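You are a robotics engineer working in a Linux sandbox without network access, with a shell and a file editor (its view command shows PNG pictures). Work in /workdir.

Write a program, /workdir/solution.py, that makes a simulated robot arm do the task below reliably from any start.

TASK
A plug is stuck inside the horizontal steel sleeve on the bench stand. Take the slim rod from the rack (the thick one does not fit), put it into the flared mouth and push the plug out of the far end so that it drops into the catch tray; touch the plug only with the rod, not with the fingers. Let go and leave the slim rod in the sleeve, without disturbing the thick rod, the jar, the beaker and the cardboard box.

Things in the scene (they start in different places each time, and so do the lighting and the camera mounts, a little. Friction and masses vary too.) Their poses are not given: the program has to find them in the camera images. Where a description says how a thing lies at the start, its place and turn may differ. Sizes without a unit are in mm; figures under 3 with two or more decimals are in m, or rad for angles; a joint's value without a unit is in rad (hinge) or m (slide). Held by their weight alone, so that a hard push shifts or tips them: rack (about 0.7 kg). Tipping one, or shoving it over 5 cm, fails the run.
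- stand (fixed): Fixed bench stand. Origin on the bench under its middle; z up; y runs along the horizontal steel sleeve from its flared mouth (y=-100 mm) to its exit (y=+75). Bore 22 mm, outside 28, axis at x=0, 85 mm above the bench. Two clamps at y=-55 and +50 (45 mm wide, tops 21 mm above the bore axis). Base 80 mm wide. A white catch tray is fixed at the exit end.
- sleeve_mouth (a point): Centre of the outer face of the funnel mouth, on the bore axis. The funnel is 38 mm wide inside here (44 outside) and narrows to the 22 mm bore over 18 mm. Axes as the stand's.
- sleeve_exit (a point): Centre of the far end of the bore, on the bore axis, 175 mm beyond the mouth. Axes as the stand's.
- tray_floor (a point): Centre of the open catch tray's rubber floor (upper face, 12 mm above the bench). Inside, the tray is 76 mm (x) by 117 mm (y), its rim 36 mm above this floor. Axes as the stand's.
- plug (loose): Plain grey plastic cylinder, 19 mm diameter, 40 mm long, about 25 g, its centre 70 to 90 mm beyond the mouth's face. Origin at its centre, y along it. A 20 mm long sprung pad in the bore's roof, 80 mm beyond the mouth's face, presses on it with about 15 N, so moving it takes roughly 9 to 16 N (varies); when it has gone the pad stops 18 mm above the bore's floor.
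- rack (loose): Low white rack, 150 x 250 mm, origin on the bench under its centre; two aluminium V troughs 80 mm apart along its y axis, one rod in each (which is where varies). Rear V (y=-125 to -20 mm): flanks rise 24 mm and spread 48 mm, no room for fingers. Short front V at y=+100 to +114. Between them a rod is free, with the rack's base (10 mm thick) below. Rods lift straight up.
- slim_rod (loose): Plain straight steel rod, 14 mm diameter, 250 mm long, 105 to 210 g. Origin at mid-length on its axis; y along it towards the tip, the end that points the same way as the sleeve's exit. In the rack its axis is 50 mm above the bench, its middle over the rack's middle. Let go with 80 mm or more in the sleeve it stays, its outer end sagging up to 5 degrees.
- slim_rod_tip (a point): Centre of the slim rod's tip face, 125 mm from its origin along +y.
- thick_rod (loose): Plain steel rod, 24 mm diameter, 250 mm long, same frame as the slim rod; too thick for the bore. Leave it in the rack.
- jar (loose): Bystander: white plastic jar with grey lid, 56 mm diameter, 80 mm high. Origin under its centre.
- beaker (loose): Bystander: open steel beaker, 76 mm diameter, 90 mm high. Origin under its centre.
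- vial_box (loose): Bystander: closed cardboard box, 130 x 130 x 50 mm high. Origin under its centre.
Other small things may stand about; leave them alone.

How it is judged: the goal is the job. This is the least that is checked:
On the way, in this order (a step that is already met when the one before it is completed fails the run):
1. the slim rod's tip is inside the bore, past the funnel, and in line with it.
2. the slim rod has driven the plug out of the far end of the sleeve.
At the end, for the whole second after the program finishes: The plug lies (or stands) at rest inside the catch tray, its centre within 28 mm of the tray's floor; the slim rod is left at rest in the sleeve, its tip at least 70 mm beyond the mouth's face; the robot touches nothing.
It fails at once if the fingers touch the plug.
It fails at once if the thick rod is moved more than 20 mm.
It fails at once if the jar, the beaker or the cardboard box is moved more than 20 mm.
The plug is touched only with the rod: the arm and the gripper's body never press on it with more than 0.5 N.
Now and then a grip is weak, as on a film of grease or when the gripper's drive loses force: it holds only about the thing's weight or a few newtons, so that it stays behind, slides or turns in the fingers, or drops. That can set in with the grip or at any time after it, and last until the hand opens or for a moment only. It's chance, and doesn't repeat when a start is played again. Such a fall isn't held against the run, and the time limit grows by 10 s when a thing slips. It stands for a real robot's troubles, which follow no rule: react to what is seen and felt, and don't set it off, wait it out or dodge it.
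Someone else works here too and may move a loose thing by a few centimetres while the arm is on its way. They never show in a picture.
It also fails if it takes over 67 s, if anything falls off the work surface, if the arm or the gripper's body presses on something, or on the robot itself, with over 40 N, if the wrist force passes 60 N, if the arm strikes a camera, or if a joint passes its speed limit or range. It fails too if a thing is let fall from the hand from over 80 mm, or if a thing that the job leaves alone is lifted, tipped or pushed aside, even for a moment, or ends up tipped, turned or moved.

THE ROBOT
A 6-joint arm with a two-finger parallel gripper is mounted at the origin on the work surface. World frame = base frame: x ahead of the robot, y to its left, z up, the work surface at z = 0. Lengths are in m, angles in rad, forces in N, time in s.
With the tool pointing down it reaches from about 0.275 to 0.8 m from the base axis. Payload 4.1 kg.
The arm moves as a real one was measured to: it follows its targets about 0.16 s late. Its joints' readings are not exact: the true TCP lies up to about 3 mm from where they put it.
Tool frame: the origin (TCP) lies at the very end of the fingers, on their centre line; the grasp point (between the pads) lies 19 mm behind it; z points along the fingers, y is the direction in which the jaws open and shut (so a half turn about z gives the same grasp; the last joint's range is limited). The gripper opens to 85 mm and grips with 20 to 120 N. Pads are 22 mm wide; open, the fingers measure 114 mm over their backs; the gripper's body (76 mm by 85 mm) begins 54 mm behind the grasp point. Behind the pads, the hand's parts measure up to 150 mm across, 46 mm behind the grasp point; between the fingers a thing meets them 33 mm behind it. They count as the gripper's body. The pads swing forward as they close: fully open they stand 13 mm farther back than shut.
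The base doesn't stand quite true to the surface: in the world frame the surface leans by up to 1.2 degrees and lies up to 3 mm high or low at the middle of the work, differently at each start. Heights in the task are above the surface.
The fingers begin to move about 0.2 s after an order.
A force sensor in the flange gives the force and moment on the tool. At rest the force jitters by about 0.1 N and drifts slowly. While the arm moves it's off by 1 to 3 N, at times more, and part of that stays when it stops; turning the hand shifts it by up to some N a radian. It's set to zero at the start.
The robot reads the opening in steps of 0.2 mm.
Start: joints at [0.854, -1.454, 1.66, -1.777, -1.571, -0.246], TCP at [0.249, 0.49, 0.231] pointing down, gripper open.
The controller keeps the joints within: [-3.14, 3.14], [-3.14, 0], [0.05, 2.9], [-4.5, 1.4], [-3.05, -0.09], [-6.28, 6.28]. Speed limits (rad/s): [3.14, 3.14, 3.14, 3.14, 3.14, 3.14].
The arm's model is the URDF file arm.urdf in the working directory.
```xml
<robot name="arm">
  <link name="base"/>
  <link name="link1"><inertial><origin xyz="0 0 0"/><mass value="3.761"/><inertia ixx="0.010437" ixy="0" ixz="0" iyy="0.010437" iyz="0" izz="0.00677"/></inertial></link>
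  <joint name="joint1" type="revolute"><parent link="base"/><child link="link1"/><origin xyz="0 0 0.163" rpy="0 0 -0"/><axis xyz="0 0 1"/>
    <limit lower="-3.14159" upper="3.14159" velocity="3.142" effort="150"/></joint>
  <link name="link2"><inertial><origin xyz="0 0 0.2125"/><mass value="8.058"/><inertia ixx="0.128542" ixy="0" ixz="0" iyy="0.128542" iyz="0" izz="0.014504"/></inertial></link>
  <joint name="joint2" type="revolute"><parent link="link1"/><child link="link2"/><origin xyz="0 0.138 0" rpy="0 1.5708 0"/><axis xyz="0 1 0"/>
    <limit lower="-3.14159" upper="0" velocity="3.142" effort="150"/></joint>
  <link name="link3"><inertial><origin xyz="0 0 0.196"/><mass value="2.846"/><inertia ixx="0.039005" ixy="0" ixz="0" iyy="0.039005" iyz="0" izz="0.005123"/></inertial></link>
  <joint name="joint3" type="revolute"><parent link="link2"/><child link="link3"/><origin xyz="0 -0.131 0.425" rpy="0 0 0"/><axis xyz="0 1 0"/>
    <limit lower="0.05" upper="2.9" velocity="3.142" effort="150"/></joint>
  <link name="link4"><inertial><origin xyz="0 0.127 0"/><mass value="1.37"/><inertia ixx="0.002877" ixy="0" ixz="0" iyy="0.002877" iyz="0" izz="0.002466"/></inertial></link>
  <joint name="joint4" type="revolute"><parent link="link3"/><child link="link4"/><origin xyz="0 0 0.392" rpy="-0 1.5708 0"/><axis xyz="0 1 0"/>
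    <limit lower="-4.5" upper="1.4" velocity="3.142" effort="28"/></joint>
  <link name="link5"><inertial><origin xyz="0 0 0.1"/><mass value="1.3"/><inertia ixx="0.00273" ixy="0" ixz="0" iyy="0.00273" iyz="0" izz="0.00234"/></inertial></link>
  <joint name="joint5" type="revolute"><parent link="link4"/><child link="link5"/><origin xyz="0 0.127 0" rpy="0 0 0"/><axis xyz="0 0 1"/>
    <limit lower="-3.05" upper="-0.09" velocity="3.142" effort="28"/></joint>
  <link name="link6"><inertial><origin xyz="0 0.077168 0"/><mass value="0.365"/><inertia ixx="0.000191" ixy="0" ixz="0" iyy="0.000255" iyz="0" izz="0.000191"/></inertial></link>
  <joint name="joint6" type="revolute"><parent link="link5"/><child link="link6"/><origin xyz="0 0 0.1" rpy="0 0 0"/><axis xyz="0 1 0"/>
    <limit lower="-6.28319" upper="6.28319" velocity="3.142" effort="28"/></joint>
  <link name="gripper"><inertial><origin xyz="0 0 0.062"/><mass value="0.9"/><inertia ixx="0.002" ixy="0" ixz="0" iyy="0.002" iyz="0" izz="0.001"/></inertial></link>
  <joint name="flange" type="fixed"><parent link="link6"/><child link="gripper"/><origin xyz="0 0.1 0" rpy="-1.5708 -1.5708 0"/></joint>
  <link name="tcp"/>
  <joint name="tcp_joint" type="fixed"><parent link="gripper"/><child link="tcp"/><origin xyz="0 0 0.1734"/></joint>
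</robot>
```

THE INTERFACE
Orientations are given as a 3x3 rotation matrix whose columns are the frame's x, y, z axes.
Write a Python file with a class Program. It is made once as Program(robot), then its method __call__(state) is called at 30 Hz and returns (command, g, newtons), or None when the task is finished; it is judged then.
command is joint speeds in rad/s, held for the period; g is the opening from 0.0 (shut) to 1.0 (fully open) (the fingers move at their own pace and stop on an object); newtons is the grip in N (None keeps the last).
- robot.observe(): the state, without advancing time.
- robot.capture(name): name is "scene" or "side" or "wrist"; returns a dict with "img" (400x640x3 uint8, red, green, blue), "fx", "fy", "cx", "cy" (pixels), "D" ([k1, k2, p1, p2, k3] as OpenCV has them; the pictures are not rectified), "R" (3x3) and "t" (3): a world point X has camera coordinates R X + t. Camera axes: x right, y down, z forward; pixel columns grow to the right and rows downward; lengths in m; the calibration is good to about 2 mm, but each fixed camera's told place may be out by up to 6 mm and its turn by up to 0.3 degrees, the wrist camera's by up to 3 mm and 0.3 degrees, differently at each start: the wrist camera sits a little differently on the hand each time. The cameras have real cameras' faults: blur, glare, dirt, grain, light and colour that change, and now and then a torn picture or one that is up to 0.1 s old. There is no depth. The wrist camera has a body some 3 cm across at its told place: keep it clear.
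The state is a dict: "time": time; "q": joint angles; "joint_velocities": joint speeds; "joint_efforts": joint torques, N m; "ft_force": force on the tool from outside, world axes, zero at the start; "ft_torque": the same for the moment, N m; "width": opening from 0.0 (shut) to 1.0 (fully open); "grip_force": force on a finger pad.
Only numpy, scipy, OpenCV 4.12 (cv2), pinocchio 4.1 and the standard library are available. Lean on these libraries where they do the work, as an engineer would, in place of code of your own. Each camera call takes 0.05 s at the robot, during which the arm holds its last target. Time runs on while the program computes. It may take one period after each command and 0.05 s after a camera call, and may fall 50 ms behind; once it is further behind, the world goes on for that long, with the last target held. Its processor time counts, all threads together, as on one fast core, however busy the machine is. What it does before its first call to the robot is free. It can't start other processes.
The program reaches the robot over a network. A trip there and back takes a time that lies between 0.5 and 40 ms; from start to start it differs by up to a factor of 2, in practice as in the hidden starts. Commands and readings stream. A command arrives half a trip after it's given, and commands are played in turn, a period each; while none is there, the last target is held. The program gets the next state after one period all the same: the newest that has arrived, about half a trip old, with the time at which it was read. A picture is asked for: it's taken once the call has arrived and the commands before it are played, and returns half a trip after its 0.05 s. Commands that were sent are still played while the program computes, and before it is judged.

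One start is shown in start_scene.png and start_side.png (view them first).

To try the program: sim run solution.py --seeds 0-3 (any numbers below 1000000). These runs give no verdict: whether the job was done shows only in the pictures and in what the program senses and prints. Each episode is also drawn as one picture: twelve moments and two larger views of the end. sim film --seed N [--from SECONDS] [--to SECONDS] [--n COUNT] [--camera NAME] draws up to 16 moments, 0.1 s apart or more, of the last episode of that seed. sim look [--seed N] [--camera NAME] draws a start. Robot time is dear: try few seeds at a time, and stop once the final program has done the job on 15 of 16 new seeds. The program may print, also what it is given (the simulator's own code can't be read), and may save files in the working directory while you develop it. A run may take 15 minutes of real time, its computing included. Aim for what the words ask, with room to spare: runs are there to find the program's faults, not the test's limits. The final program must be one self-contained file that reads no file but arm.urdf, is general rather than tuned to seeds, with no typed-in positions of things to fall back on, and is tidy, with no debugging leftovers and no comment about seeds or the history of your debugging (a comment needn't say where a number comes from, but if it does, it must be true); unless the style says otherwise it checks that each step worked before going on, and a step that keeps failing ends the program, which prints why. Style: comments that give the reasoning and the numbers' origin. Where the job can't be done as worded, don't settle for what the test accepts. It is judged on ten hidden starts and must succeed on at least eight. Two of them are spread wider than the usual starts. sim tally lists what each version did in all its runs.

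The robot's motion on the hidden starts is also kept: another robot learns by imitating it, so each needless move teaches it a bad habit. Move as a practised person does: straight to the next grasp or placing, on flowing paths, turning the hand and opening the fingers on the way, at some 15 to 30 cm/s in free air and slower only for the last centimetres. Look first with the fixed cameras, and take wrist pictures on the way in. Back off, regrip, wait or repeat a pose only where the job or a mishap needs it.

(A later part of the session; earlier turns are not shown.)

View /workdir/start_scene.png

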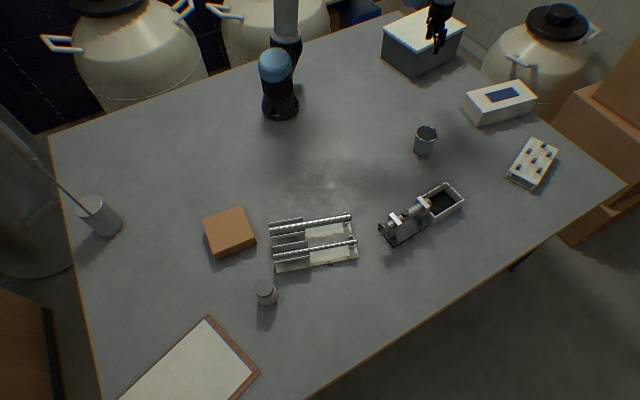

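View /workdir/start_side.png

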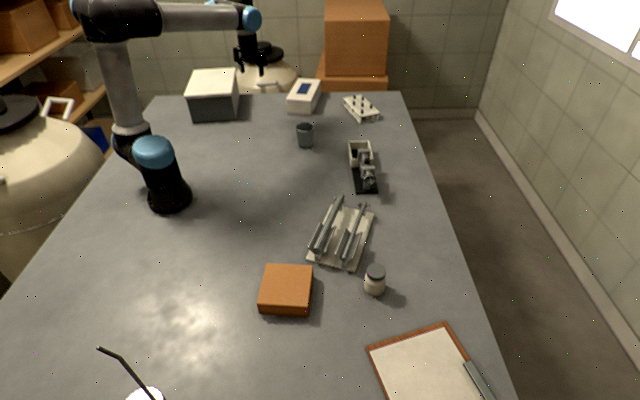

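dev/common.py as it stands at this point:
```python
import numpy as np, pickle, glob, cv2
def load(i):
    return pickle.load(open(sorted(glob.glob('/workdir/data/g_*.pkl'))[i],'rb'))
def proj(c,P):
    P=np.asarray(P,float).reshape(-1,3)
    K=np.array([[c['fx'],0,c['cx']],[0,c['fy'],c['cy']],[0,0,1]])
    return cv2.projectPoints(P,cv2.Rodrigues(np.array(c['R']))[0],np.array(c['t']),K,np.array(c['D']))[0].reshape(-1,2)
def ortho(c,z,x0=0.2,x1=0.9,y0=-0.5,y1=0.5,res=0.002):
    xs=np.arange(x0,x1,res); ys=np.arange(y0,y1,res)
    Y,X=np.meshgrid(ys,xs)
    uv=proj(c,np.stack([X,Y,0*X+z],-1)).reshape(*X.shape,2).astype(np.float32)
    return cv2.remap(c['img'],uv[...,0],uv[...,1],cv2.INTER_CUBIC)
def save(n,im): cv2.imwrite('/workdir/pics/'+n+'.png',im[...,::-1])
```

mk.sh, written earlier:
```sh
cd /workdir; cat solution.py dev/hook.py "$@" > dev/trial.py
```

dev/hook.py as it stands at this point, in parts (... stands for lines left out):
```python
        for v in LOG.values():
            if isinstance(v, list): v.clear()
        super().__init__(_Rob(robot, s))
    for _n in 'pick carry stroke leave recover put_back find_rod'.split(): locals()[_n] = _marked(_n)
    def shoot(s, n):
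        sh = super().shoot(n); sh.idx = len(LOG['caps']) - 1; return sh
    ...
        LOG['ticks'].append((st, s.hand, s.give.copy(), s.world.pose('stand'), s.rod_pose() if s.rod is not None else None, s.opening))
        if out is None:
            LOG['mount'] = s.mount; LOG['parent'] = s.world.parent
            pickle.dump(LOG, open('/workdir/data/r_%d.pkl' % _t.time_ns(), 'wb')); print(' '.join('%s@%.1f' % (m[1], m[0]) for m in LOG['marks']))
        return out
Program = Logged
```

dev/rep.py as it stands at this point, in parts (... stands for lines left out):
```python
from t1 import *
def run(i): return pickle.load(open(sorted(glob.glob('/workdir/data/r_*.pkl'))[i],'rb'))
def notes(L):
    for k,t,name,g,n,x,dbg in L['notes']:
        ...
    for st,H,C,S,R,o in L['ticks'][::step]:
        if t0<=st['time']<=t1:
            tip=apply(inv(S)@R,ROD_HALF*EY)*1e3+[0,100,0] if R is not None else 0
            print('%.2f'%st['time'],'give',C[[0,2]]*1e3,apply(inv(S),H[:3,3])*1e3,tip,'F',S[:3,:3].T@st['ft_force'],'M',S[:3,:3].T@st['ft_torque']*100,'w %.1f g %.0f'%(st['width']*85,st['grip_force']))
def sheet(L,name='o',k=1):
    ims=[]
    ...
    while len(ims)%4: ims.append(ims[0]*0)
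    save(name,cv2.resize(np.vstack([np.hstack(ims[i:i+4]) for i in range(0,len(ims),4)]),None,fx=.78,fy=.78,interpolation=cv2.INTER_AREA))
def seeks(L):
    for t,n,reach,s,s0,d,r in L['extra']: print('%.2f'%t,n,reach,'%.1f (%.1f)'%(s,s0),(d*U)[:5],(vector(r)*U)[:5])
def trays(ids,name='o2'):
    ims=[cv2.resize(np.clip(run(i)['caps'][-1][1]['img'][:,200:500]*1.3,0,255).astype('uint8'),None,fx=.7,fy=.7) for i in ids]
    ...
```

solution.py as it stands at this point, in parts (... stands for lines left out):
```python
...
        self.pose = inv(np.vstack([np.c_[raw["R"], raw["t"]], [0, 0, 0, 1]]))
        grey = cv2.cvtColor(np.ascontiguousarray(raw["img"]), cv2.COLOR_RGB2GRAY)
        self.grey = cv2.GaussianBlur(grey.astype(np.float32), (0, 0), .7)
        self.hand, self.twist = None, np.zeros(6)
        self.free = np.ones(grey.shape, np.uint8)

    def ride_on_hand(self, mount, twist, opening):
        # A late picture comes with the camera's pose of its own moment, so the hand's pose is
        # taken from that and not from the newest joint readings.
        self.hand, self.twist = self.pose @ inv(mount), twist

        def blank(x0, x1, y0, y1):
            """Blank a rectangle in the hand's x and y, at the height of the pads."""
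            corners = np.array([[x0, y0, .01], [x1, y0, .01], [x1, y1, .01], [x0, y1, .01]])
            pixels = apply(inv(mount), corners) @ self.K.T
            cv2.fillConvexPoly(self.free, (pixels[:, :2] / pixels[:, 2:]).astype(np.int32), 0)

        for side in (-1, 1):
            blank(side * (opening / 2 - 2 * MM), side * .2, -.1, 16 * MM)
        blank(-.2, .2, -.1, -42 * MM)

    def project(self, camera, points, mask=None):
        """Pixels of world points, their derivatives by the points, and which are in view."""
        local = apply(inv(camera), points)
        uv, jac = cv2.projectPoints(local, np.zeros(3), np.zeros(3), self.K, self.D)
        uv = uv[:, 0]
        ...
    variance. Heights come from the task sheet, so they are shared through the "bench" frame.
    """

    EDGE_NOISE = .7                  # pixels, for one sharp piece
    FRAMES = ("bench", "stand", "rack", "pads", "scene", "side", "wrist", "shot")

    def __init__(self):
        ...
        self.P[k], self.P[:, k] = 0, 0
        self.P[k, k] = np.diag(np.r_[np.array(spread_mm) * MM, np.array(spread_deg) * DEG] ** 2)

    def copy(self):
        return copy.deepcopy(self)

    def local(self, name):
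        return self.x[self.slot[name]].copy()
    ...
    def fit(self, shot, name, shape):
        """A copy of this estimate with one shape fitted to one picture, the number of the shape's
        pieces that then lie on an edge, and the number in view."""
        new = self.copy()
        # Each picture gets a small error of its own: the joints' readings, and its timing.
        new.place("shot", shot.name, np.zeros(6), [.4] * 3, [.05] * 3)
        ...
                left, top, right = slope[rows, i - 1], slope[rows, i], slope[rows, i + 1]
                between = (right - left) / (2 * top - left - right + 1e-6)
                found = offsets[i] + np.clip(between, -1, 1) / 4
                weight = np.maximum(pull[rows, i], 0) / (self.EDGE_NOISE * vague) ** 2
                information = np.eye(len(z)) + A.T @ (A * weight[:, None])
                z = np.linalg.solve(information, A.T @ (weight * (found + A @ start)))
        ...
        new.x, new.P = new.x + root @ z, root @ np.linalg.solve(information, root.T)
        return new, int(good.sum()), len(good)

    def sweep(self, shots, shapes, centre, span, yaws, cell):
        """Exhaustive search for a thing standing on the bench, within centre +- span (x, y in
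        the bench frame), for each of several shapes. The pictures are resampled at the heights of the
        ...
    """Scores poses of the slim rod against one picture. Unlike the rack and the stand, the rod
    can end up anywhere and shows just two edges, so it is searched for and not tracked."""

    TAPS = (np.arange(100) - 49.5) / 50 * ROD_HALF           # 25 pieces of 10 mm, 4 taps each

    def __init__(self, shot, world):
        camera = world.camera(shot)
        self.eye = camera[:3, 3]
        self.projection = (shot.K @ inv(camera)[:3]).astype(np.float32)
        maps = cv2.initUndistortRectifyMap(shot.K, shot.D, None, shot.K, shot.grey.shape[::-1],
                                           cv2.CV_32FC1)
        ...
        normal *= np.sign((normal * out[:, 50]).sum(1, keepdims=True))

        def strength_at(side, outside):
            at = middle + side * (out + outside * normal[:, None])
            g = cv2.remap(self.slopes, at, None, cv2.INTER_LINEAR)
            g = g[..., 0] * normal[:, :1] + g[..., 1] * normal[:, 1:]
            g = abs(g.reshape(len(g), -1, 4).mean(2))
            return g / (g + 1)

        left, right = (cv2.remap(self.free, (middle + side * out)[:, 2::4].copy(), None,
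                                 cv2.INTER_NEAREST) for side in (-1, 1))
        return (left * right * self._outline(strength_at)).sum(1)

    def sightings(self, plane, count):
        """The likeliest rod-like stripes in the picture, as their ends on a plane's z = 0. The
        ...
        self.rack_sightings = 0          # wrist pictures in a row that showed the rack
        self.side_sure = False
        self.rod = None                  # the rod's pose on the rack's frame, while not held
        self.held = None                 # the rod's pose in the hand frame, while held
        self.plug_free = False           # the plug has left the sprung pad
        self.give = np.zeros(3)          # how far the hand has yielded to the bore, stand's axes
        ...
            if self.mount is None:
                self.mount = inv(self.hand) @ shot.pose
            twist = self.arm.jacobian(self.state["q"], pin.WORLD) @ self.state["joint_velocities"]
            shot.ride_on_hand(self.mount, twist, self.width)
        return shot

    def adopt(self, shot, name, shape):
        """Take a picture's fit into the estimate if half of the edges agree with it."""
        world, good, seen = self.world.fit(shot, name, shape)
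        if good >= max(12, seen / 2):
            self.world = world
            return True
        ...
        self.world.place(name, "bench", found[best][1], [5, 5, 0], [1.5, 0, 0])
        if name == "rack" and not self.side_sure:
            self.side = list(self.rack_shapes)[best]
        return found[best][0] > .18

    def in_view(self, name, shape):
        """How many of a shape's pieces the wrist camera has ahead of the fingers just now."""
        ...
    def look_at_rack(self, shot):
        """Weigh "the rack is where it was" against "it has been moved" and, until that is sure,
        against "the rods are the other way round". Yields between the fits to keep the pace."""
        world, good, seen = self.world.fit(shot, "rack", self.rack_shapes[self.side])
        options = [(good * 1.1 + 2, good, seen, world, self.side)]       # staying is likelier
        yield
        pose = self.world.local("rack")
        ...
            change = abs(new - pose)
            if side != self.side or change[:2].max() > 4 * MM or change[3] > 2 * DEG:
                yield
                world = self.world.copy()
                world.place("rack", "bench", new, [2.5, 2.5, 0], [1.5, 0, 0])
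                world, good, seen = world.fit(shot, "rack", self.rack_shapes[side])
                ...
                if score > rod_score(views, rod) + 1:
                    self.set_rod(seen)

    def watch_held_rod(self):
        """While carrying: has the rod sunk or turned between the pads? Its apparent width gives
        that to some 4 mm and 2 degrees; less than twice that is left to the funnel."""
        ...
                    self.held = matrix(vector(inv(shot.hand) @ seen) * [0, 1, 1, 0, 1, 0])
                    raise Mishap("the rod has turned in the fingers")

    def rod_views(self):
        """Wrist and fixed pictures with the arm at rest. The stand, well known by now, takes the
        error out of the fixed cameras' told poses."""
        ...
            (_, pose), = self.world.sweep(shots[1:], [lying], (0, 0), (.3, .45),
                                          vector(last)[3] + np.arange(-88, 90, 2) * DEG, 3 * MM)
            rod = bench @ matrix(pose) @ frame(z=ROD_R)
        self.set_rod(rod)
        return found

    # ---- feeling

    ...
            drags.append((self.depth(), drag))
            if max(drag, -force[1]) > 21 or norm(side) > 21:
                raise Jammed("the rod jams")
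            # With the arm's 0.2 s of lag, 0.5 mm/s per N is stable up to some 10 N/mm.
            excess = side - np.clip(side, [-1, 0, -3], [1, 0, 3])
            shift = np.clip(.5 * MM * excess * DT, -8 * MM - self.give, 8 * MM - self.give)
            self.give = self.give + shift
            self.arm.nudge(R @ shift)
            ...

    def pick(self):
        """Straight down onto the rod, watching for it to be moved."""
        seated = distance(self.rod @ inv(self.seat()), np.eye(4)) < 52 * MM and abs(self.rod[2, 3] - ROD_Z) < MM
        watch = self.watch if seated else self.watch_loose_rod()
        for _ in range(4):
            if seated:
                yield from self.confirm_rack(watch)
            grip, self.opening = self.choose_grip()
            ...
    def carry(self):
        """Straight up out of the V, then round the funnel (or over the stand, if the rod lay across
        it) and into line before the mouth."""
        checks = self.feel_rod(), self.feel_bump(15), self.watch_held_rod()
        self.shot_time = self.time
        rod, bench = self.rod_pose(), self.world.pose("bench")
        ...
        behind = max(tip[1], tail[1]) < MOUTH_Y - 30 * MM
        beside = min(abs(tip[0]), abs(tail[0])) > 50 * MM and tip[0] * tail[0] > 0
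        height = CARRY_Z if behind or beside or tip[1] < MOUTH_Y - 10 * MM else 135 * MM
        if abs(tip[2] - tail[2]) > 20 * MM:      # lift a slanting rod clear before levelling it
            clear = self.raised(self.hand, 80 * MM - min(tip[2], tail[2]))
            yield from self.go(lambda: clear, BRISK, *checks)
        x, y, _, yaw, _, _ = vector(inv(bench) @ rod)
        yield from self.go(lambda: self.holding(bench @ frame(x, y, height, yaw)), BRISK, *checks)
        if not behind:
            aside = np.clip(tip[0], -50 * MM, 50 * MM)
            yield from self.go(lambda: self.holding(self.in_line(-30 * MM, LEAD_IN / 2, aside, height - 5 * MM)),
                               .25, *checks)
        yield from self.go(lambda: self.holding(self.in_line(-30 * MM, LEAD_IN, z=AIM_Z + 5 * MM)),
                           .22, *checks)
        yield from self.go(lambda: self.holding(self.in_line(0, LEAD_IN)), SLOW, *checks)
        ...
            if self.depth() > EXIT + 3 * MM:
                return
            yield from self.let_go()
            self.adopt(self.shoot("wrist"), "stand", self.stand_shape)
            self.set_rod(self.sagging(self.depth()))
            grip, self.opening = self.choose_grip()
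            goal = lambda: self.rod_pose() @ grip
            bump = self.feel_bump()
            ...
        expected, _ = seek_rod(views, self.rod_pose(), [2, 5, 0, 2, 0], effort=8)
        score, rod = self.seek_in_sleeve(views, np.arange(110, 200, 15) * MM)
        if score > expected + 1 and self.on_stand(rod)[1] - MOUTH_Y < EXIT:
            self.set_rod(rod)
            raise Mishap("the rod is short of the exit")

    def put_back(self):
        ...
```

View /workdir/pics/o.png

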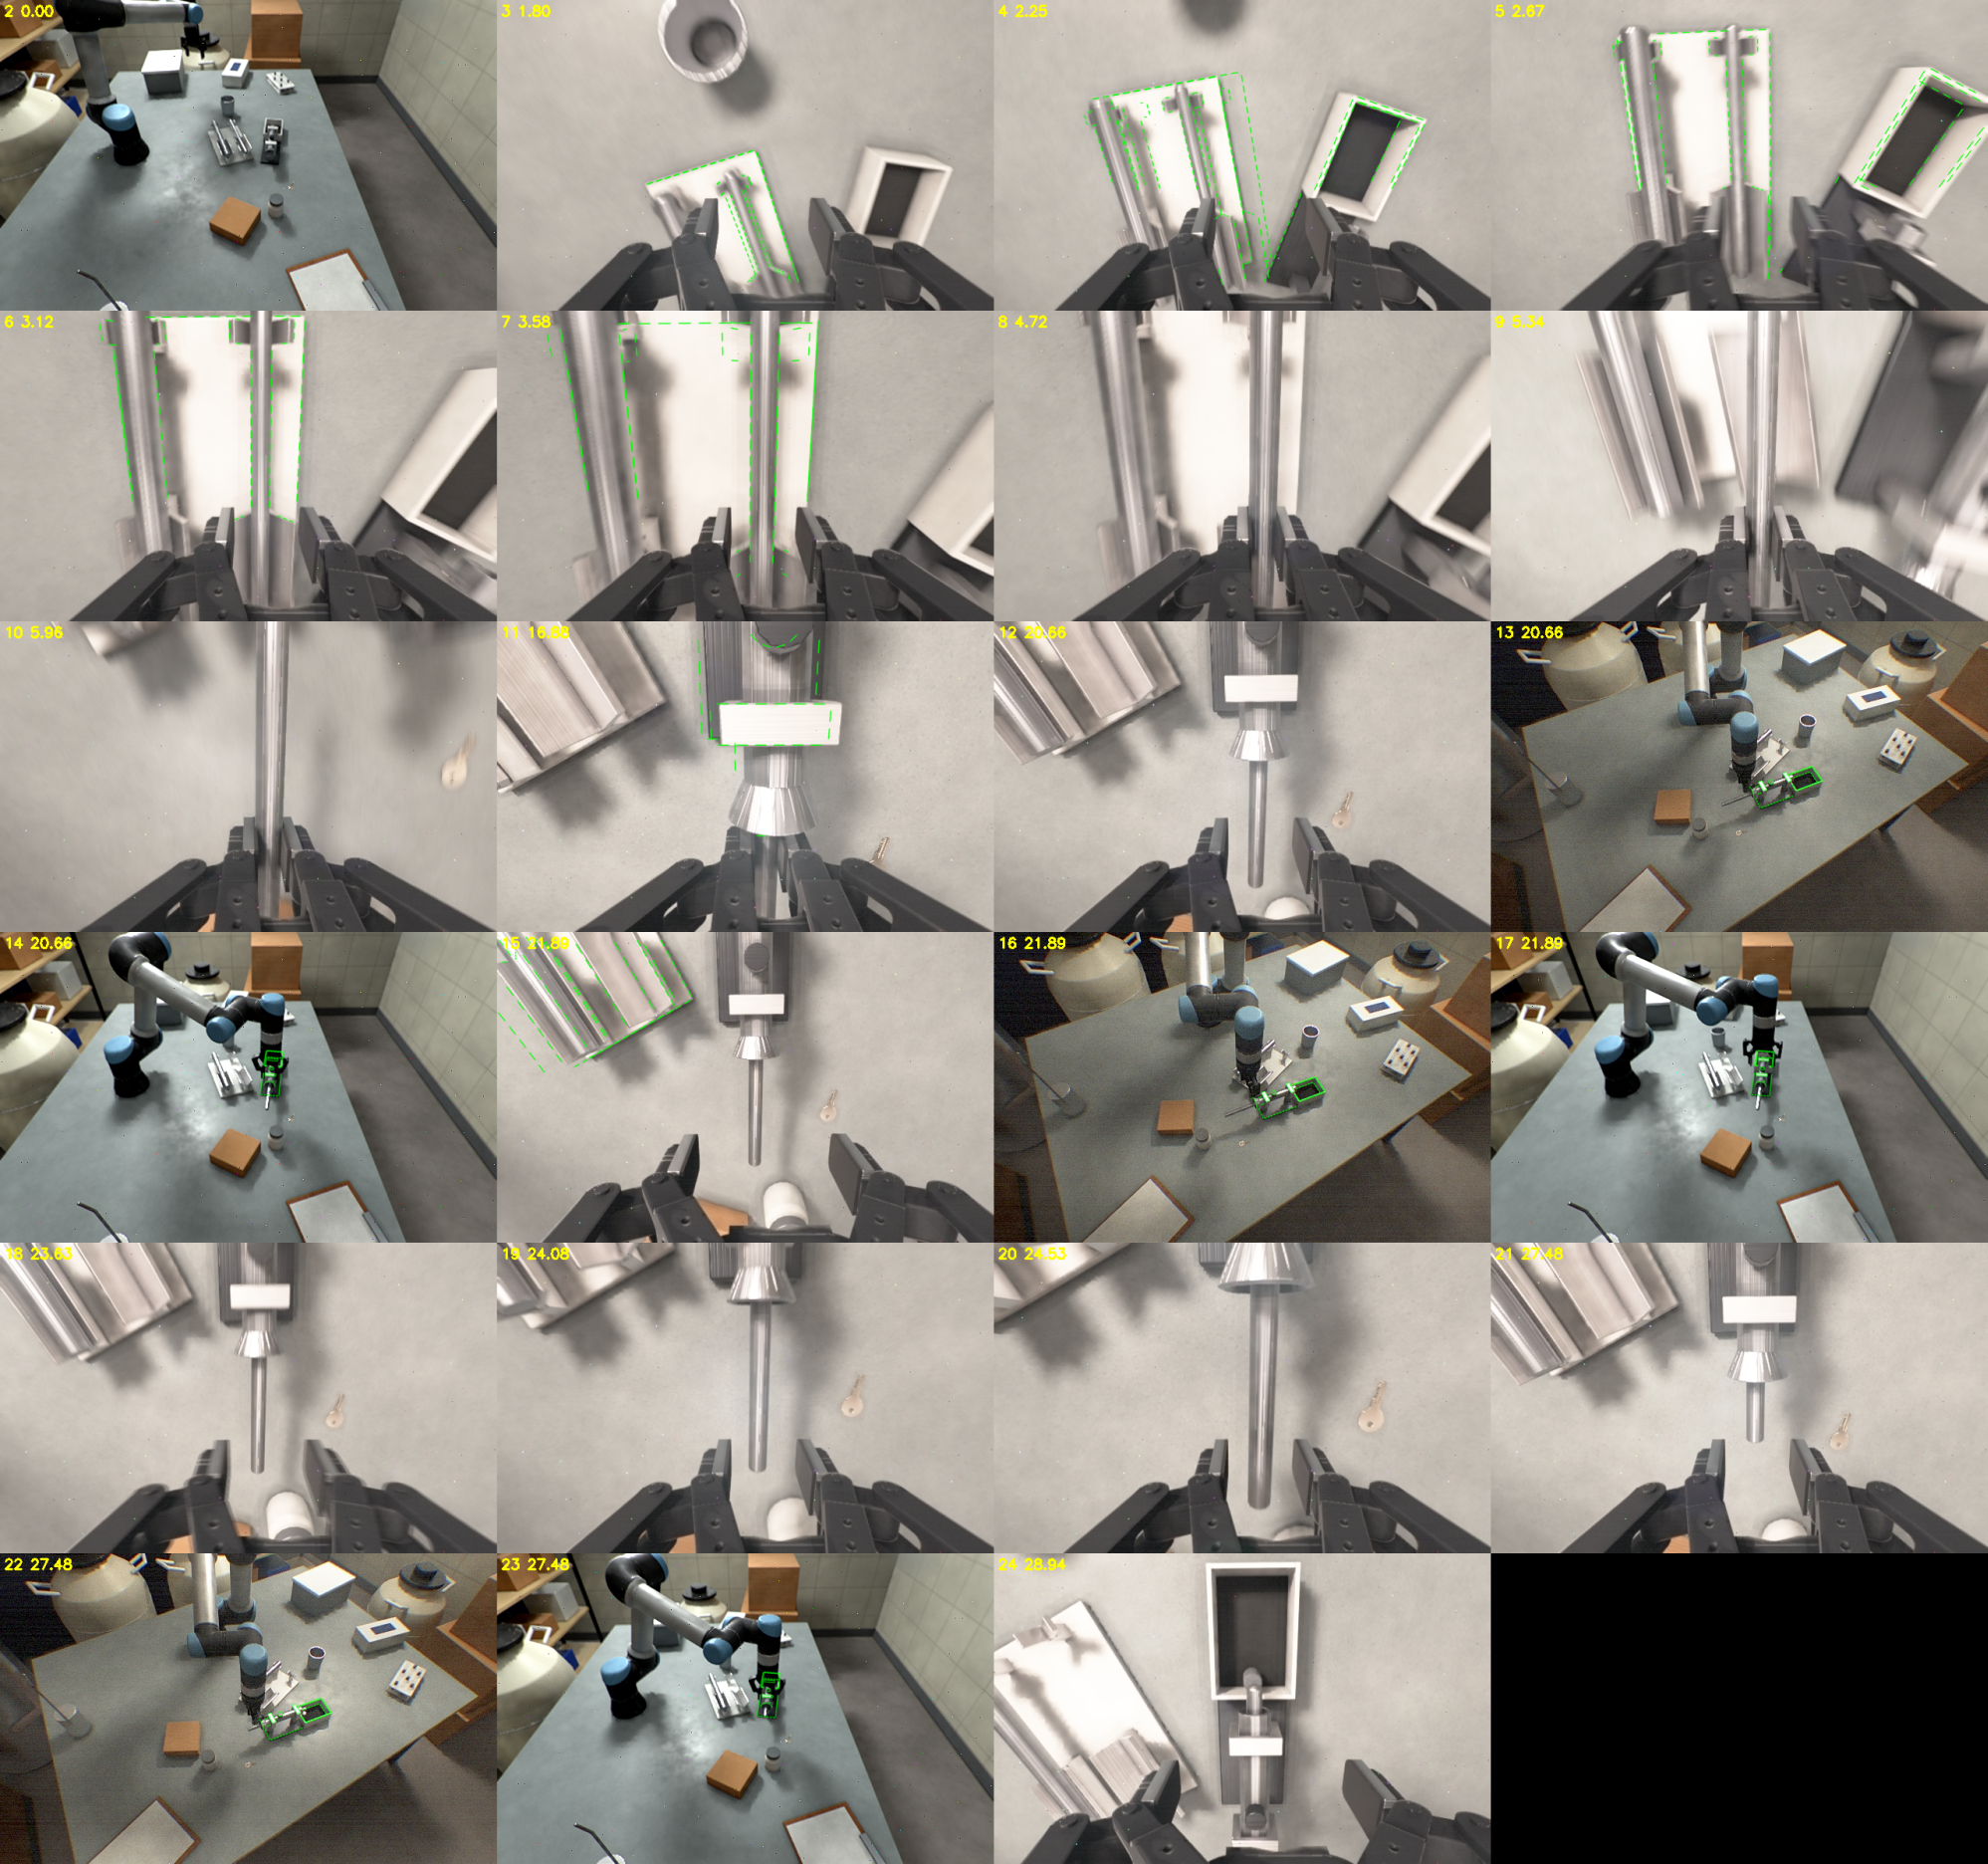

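```bash
cd /workdir; rm -rf dev/pics; sim film --seed 19 --from 19.5 --to 25.7 --n 12 --camera wrist; sim film --seed 19 --from 20.5 --to 25.7 --n 4 --camera side
```

View /workdir/pics/film_24_19.png

```text
picture: /workdir/pics/part_0_19.png
picture: /workdir/pics/part_1_19.png
```

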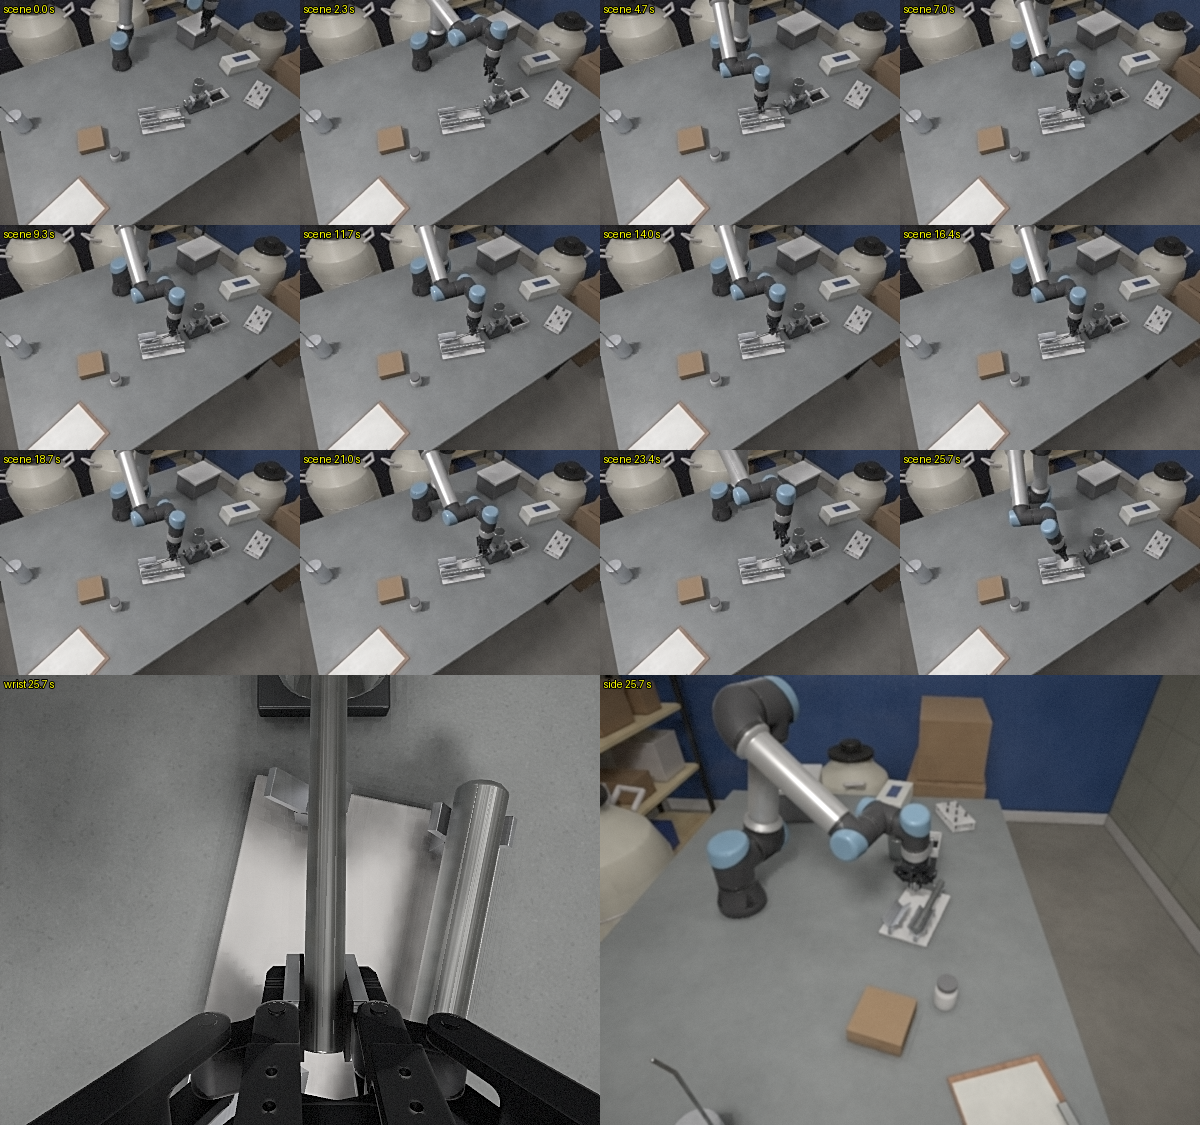

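```bash
cd /workdir; cat > dev/ed.py <<'E'
class Ed:
    def __init__(s,p='/workdir/solution.py'): s.p=p; s.s=open(p).read()
    def rep(s,a,b):
        assert s.s.count(a)==1,(s.s.count(a),a)
        s.s=s.s.replace(a,b)
    def span(s,a,b,new):
        i=s.s.index(a);j=s.s.index(b,i+1); s.s=s.s[:i]+new+s.s[j:]
    def save(s): open(s.p,'w').write(s.s)
E
cd dev; python3 - <<'E'
from ed import *
e=Ed()
e.span('    def ride_on_hand','    def project','''    def ride_on_hand(self, mount, twist, opening):
        # A late picture comes with the camera's pose of its own moment, so the hand's pose is
        # taken from that and not from the newest joint readings.
        self.hand, self.twist, self.mount = self.pose @ inv(mount), twist, mount
        gap = opening / MM / 2
        for side in (-1, 1):             # fingers, then the links from them to the body
            self.blank(side * (gap - 2), side * (gap + 20), -45, 14, 0, 55)
            self.blank(side * gap, side * 80, -45, 17, 55, 75)
        self.blank(-45, 45, -45, -2, 56, 60)

    def blank(self, *box):
        """Hide what is behind a box (x0, x1, y0, y1, z0, z1, in mm) of the hand frame."""
        corners = np.array(list(itertools.product(box[:2], box[2:4], box[4:]))) * MM
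        pixels = apply(inv(self.mount), corners) @ self.K.T
        pixels = (pixels[:, :2] / pixels[:, 2:]).astype(np.int32)
        cv2.fillConvexPoly(self.free, cv2.convexHull(pixels), 0)

''')
e.rep("self.hand, self.twist = None, np.zeros(6)","self.hand, self.twist, self.mount = None, np.zeros(6), None")
e.rep('''    EDGE_NOISE = .7                  # pixels, for one sharp piece
''','''    # Pixels, for one sharp piece. Far above the grain, as glare shifts whole edges alike; in the
    # fixed pictures a tray's wall is one pixel thick.
    EDGE_NOISE = {"wrist": 1.2, "scene": 3., "side": 4.}
''')
e.rep("weight = np.maximum(pull[rows, i], 0) / (self.EDGE_NOISE * vague) ** 2","weight = np.maximum(pull[rows, i], 0) / (self.EDGE_NOISE[shot.name] * vague ** 2) ** 2")
e.rep('''    def copy(self):
        return copy.deepcopy(self)
''','''    def loosened(self, name, mm, degrees):
        """A copy in which a thing's place is less sure by so much."""
        new, k = copy.deepcopy(self), self.slot[name]
        new.P[k, k] += np.diag([mm * MM, mm * MM, mm * MM / 2, degrees * DEG, 0, 0]) ** 2
        return new
''')
e.rep("new = self.copy()","new = copy.deepcopy(self)")
e.rep("world = self.world.copy()","world = copy.deepcopy(self.world)")
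e.rep('''    def sweep(self''','''    def track(self, shot, name, shape):
        """Like fit(), for a thing fitted before. The joints' errors change a little from pose to
        pose; and should an earlier fit have settled on wrong edges, a wider search undoes it."""
        near = self.loosened(name, .5, .15).fit(shot, name, shape)
        if near[1] >= .8 * near[2]:
            return near
        wide = self.loosened(name, 4, 1.5).fit(shot, name, shape)
        return wide if wide[1] > 1.1 * near[1] + 2 else near

    def sweep(self''')
e.rep('''        world, good, seen = self.world.fit(shot, name, shape)
        if good >= max(12, seen / 2):''','''        fit = self.world.fit if name == "pads" else self.world.track
        world, good, seen = fit(shot, name, shape)
        if good >= max(12, seen / 2):''')
e.rep('''        world, good, seen = self.world.fit(shot, "rack", self.rack_shapes[self.side])
''','''        world = self.world.loosened("rack", .5, .15)
        world, good, seen = world.fit(shot, "rack", self.rack_shapes[self.side])
''')
e.rep('''            shot.ride_on_hand(self.mount, twist, self.width)
''','''            shot.ride_on_hand(self.mount, twist, self.width)
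''')
e.rep('''        return found[best][0] > .18
''','''        for shot in shots:
            self.adopt(shot, name, shapes[best])
        return found[best][0] > .18
''')
# rod score with cross edges
e.rep('''        return (left * right * self._outline(strength_at)).sum(1)
''','''        total = (left * right * self._outline(strength_at)).sum(1)
        if self.close:
            # Edges across the rod mark its two ends and occur nowhere between them. That tells
            # the rod from the rack's long edges, and where it stops when it lies in line with them.
            ends = centres[:, None] + self.END_TAPS[:, None] * axes[:, None]
            ends = self.pixels(ends)
            at = np.concatenate([middle[:, 3:-3], ends], 1)
            width = np.concatenate([out[:, 3:-3], out[:, [0] * 3 + [-1] * 3]], 1)
            g = sum(abs(self._slope(at + k * width, normal[:, ::-1] * np.float32([1, -1])))
                    for k in (-.55, 0, .55)) / 3
            g = g / (g + 1) * cv2.remap(self.free, at, None, cv2.INTER_NEAREST)
            total -= np.maximum(g[:, :-6] - .45, 0).sum(1) * 2
            total += np.maximum(g[:, -6:].reshape(-1, 2, 3).max(2) - .3, 0).sum(1) * 3
        return total

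    def _slope(self, at, direction):
        g = cv2.remap(self.slopes, at, None, cv2.INTER_LINEAR)
        return g[..., 0] * direction[:, :1] + g[..., 1] * direction[:, 1:]
''')
e.rep('''            at = middle + side * (out + outside * normal[:, None])
            g = cv2.remap(self.slopes, at, None, cv2.INTER_LINEAR)
            g = g[..., 0] * normal[:, :1] + g[..., 1] * normal[:, 1:]
''','''            g = self._slope(middle + side * (out + outside * normal[:, None]), normal)
''')
e.rep('''4 taps each
''','''4 taps each
    END_TAPS = np.array([-127, -125.5, -124, 124, 125.5, 127]) * MM
''')
e.rep("        self.eye = camera[:3, 3]\n","        self.eye, self.close = camera[:3, 3], shot.name == \"wrist\"\n")
# held-rod watch also measures the stand
e.span('    def watch_held_rod','    def rod_views','''    def watch_carry(self):
        """While carrying: has the rod sunk or turned between the pads? Its apparent width gives
        that to some 4 mm and 2 degrees; less than twice that is left to the funnel. If the way
        leads along the sleeve, this is also the closest look at it."""
        doubts = 0
        while True:
            yield
            stand = self.in_view("stand", self.stand_shape) > 30
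            if self.time - self.shot_time < (.1 if doubts else .35 if stand else .6):
                continue
            shot = self.shoot("wrist")
            views, rod = [RodView(shot, self.world)], shot.hand @ self.held
            if stand:
                shot.blank(-9, 9, -45, 130, 0, 25)
                self.adopt(shot, "stand", self.stand_shape)
                yield
            score, seen = seek_rod(views, rod, [.6, 0, 12, 0, 45], effort=6)
            change = vector(inv(rod) @ seen @ frame(y=60 * MM))
            slipped = abs(change[2]) > 8 * MM or abs(change[4]) > 6 * DEG
            doubts = doubts + 1 if slipped and score > rod_score(views, rod) + 1.2 else 0
            if doubts == 2:
                self.held = matrix(vector(inv(shot.hand) @ seen) * [0, 1, 1, 0, 1, 0])
                raise Mishap("the rod has turned in the fingers")

''')
e.rep("self.watch_held_rod()","self.watch_carry()")
e.span('        if abs(tip[2] - tail[2]) > 20 * MM','        x, y, _, yaw, _, _ = vector(inv(bench) @ rod)','''        if not self.seated:
            # A fallen rod may be caught under something, and is lifted clear before it is levelled.
            loose = self.raised(self.hand, 20 * MM)
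            clear = self.raised(self.hand, max(80 * MM - min(tip[2], tail[2]), 20 * MM))
            yield from self.go(lambda: loose, PUSH, self.feel_bump(8), *checks)
            yield from self.go(lambda: clear, SLOW, *checks)
''')
e.span('        if not behind:','        yield from self.go(lambda: self.holding(self.in_line(-30 * MM, LEAD_IN, z','''        if beside and tip[1] > 50 * MM:
            along = self.in_line(ROD_HALF + 20 * MM, 0, np.clip(tip[0], -70 * MM, 70 * MM), height)
            yield from self.go(lambda: self.holding(along), .22, *checks)
        if not behind:
            aside = np.clip(tip[0], -50 * MM, 50 * MM)
            corner = self.in_line(-30 * MM, LEAD_IN / 2, aside, height - 5 * MM)
            yield from self.go(lambda: self.holding(corner), .22, *checks)
''')
e.rep('''        seated = distance(self.rod @ inv(self.seat()), np.eye(4)) < 52 * MM and abs(self.rod[2, 3] - ROD_Z) < MM
        watch = self.watch if seated else''','''        watch = self.watch if self.seated else''')
e.rep("            if seated:","            if self.seated:")
e.rep("        self.held = None                 #","        self.seated = True               # the rod lies, or was gripped, in its trough\n        self.held = None                 #")
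e.rep('''        self.set_rod(rod)
        return found''','''        self.set_rod(rod)
        self.seated = norm((inv(self.seat()) @ self.rod)[[0, 2], 3]) < MM
        return found''')
e.rep("np.clip(.5 * MM * excess","np.clip(1.2 * MM * excess")
e.rep("# With the arm's 0.2 s of lag, 0.5 mm/s per N is stable up to some 10 N/mm.","# The held rod's tip gives by about 1 mm per N, so 1.2 mm/s per N settles in a second,\n            # well behind the arm's 0.2 s of lag. The dead band covers the sensor's noise.")
e.rep('''            self.adopt(self.shoot("wrist"), "stand", self.stand_shape)
            self.set_rod(self.sagging(self.depth()))
''','''            depth, self.give = self.depth(), np.zeros(3)
            self.adopt(self.shoot("wrist"), "stand", self.stand_shape)
            self.set_rod(self.sagging(depth))
''')
e.save()
E
cat > hook.py <<'E'

import pickle, time as _t
_Base = Program
_fit = World.fit
LOG = dict(t=0, n=0)
def emit(k, v): pickle.dump((k, v), LOG['f']); LOG['f'].flush()
def _logfit(self, shot, name, shape):
    w, g, n = _fit(self, shot, name, shape)
    emit('notes', (shot.idx, LOG['t'], name, g, n, w.x.copy(), None))
    return w, g, n
World.fit = _logfit
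_seek = seek_rod
def seek_rod(views, rod, reach, *a, **k):
    s, r = _seek(views, rod, reach, *a, **k)
    emit('extra', (LOG['t'], len(views), tuple(reach), s, rod_score(views, rod), vector(inv(rod) @ r), r))
    return s, r
def _snap(s): return {k: copy.deepcopy(getattr(s, k)) for k in 'side rod held give plug_free mount side_sure seated hand time'.split()} | dict(x=s.world.x.copy(), P=s.world.P.copy(), parent=dict(s.world.parent), n=LOG['n'])
class _Rob:
    def __init__(s, r, p): s.r, s.p = r, p
    def capture(s, n):
        c = s.r.capture(n); emit('caps', (n, c, s.p.state)); emit('snaps', _snap(s.p)); LOG['n'] += 1; return c
def _marked(name):
    def f(s, *a, **k):
        s.marks.append('%s@%.1f' % (name, s.time)); emit('marks', (name, _snap(s)))
        out = yield from getattr(_Base, name)(s, *a, **k)
        if name == 'find_rod': emit('marks', ('found', _snap(s))); s.marks.append('[%s seated=%s depth=%.0f %s]' % (out, s.seated, s.depth() * 1e3, np.round(vector(s.rod_pose()) * [1e3, 1e3, 1e3, 57.3, 57.3, 0])[:5]))
        return out
    return f
class Logged(_Base):
    def __init__(s, robot):
        LOG.update(n=0, f=open('/workdir/data/r_%d.pkl' % _t.time_ns(), 'wb')); s.marks = [LOG['f'].name[-10:-4]]
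        super().__init__(_Rob(robot, s))
    for _n in 'pick carry stroke leave recover put_back find_rod'.split(): locals()[_n] = _marked(_n)
    def shoot(s, n):
        sh = super().shoot(n); sh.idx = LOG['n'] - 1; return sh
    def job(s):
        yield from super().job()
        st = s.world.pose('stand'); g = st @ frame(0, .075, .18); s.opening = JAW_SPAN
        yield from s.go(lambda: g, .3); yield from s.arrive(lambda: g, .001); s.shoot('wrist')
    def __call__(s, st):
        LOG['t'] = st['time']
        out = super().__call__(st)
        emit('ticks', (st, s.hand, s.give.copy(), s.world.pose('stand'), s.rod_pose() if s.rod is not None else None, s.opening))
        if out is None: print(' '.join(s.marks))
        return out
Program = Logged
E
rm ../data/r_*; cat > rep.py <<'E'
import sys,time,collections
from common import *
sys.path.insert(0,'/workdir');import os;os.chdir('/workdir')
from solution import *
import solution
np.set_printoptions(precision=1,suppress=True,linewidth=180)
U=np.array([1e3]*3+[1/DEG]*3)
def files(): return sorted(glob.glob('/workdir/data/r_*.pkl'))
def run(i):
    n=files()[i] if isinstance(i,int) else [f for f in files() if f.endswith(i+'.pkl')][0]
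    L=collections.defaultdict(list);f=open(n,'rb');L['name']=n[-10:-4]
    while True:
        try:k,v=pickle.load(f)
        except Exception: return L
        L[k].append(v)
class Rob:
    def __init__(s,L,k): s.L,s.k=L,k
    def capture(s,n):
        while s.L['caps'][s.k][0]!=n: s.k+=1
        s.k+=1;return s.L['caps'][s.k-1][1]
def at(L,k,p=None):
    "a Program as it was when picture k was taken (or p, moved on to that moment)"
    sn=L['snaps'][k]
    if p is None:
        p=Program(None)
        for a,v in sn.items():
            if a in('x','P','parent'): setattr(p.world,a,copy.deepcopy(v))
            else: setattr(p,a,copy.deepcopy(v))
    p.robot=Rob(L,k);p.state=L['caps'][k][2];p.hand=sn['hand'];p.time=sn['time'];p.width=p.state['width']*.085
    return p
def notes(L):
    for k,t,name,g,n,x,dbg in L['notes']:
        X=x.reshape(-1,6)*U
        print(k,'%.2f'%t,name,g,n,'bench',X[0,[2,4,5]],'stand',X[1,:4],'rack',X[2,:4],'cam',X[6,:3])
def ticks(L,t0=0,t1=99,step=2):
    for st,H,C,S,R,o in L['ticks'][::step]:
        if t0<=st['time']<=t1:
            tip=apply(inv(S)@R,ROD_HALF*EY)*1e3+[0,100,0] if R is not None else 0
            print('%.2f'%st['time'],C[[0,2]]*1e3,apply(inv(S),H[:3,3])*1e3,tip,'F',S[:3,:3].T@st['ft_force'],'M',(S[:3,:3].T@st['ft_torque']*100).astype(int),'w %.1f g %.0f'%(st['width']*85,st['grip_force']))
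def seeks(L):
    for t,n,reach,s,s0,d,r in L['extra']: print('%.2f'%t,n,reach,'%.1f (%.1f)'%(s,s0),(d*U)[:5],(vector(r)*U)[:5])
def overlay(im,p,sh,rod=None,col=(255,0,255)):
    w=copy.deepcopy(p.world);w.place('shot',sh.name,np.zeros(6),[0]*3,[0]*3)
    f=lambda q:tuple((q*16).astype(int).tolist())
    if rod is None:
      for nm,S in(('stand',p.stand_shape),('rack',p.rack_shapes[p.side])):
        if nm in w.parent:
            uv,al,*_=w._edges(sh,nm,S,w.x)
            for a,b in zip(uv,al): cv2.line(im,f(a-b*.5),f(a+b*.5),(0,255,0),1,cv2.LINE_AA,4)
    else:
        uv=sh.project(w.camera(sh),apply(rod,np.outer(np.linspace(-1,1,11),ROD_HALF*EY)))[0].clip(-2000,2000)
        for a in uv: cv2.circle(im,f(a),20,col,-1,cv2.LINE_AA,4)
    return im
def grid(ims,name,cols=4,k=.75):
    while len(ims)%cols: ims.append(ims[0]*0)
    save(name,cv2.resize(np.vstack([np.hstack(ims[i:i+cols]) for i in range(0,len(ims),cols)]),None,fx=k,fy=k,interpolation=cv2.INTER_AREA))
def sheet(L,name='o',ks=None,mask=False):
    ims=[]
    for i,(n,c,st) in enumerate(L['caps']):
        if (ks is None and (n!='wrist' or i==0)) or (ks is not None and i not in ks): continue
        p=at(L,i);sh=p.shoot(n);q=at(L,min(i+1,len(L['caps'])-1));im=overlay(c['img'].copy(),q,sh)
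        if mask: im[sh.free==0,2]=120
        cv2.putText(im,'%d %.2f'%(i,st['time']),(5,20),0,.6,(255,255,0),2);ims.append(im)
    grid(ims,name)
def trays(ids,name='o2'):
    ims=[]
    for i in ids:
        L=run(i);im=L['caps'][-1][1]['img'][10:250,250:430];im=(255*(im/255.)**.7).astype('uint8');cv2.putText(im,L['name'],(2,12),0,.45,(255,255,0),1);ims.append(im)
    grid(ims,name,min(8,len(ims)),1.2)
def aim(L):
    "error of the stand's estimate on entering, against the close-ups at rest"
    m=[s for n,s in L['marks'] if n=='stroke']
    if not m: return
    p=at(L,m[0]['n']);S=p.world.pose('stand');w=p.world.loosened('stand',5,2);sup=[]
    ks=[k for k in range(m[0]['n'],len(L['caps'])) if L['caps'][k][0]=='wrist' and abs(L['caps'][k][2]['joint_velocities']).max()<.06][::-1]
    for k in ks:
        w,g,n=w.track(at(L,k).shoot('wrist'),'stand',p.stand_shape);sup.append((g,n))
    T=inv(S)@w.pose('stand')
    print(L['name'],'true mouth',(apply(T,np.array([0,-.1,.085]))-[0,-.1,.085])*1e3,'pad',(apply(T,np.array([0,-.02,.085]))-[0,-.02,.085])*1e3,'yaw %.1f'%(vector(T)[3]/DEG),'max give',abs(np.array([t[2] for t in L['ticks']])).max(0)*1e3,sup)
E
sh mk.sh; cd ..; sim run dev/trial.py --seeds 0,2,3,19; cd dev; python3 -c "
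from rep import *
for i in range(-4,0): aim(run(i))
trays(range(-4,0))"
```

View /workdir/pics/o2.png

```text
seed 0: ran (16.18 s, 0.23 s of it while the program computed)
  peaks (forces smoothed over 0.04 s; joint_speed as a share of its limit): {'wrist_N': 6.77, 'joint_speed': 0.3}
  printed:
    Done at 13.3 s: the rod's tip is past the sleeve's exit.
    782423 pick@2.4 carry@4.1 stroke@6.8 stroke@10.8 leave@12.3
seed 2: ran (15.83 s, 0.23 s of it while the program computed)
  peaks (forces smoothed over 0.04 s; joint_speed as a share of its limit): {'wrist_N': 7.19, 'joint_speed': 0.26}
  printed:
    Done at 12.9 s: the rod's tip is past the sleeve's exit.
    474853 pick@2.6 carry@4.3 stroke@6.5 stroke@10.4 leave@11.9
seed 3: ran (16.52 s, 0.23 s of it while the program computed)
  peaks (forces smoothed over 0.04 s; joint_speed as a share of its limit): {'wrist_N': 6.24, 'joint_speed': 0.27}
  printed:
    Done at 13.6 s: the rod's tip is past the sleeve's exit.
    312733 pick@3.1 carry@5.2 stroke@7.2 stroke@11.1 leave@12.6
seed 19: ran (15.05 s, 0.22 s of it while the program computed)
  peaks (forces smoothed over 0.04 s; joint_speed as a share of its limit): {'wrist_N': 6.91, 'joint_speed': 0.23}
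  printed:
    Done at 12.2 s: the rod's tip is past the sleeve's exit.
    856160 pick@3.0 carry@4.7 stroke@5.7 stroke@9.7 leave@11.2
seed 0 drawn, picture: /workdir/pics/film_29_0.png
seed 2 drawn, picture: /workdir/pics/film_29_2.png
seed 3 drawn, picture: /workdir/pics/film_29_3.png
seed 19 drawn, picture: /workdir/pics/film_29_19.png
4 run
782423 true mouth [ 1.  -1.1 -1.3] pad [ 1.3 -1.1 -1.4] yaw -0.2 max give [0. 0. 0.] [(114, 133), (35, 36)]
474853 true mouth [ 1.  -0.1 -2.4] pad [ 1.4 -0.1 -2.5] yaw -0.3 max give [0. 0. 0.] [(120, 133), (35, 36)]
312733 true mouth [-0.2  1.1  0.7] pad [0.  1.1 0.5] yaw -0.2 max give [0. 0. 0.] [(115, 133), (30, 32)]
856160 true mouth [ 0.2 -0.3 -0.6] pad [ 0.1 -0.3 -0.5] yaw 0.1 max give [0. 0. 0.] [(120, 133), (35, 35)]
```

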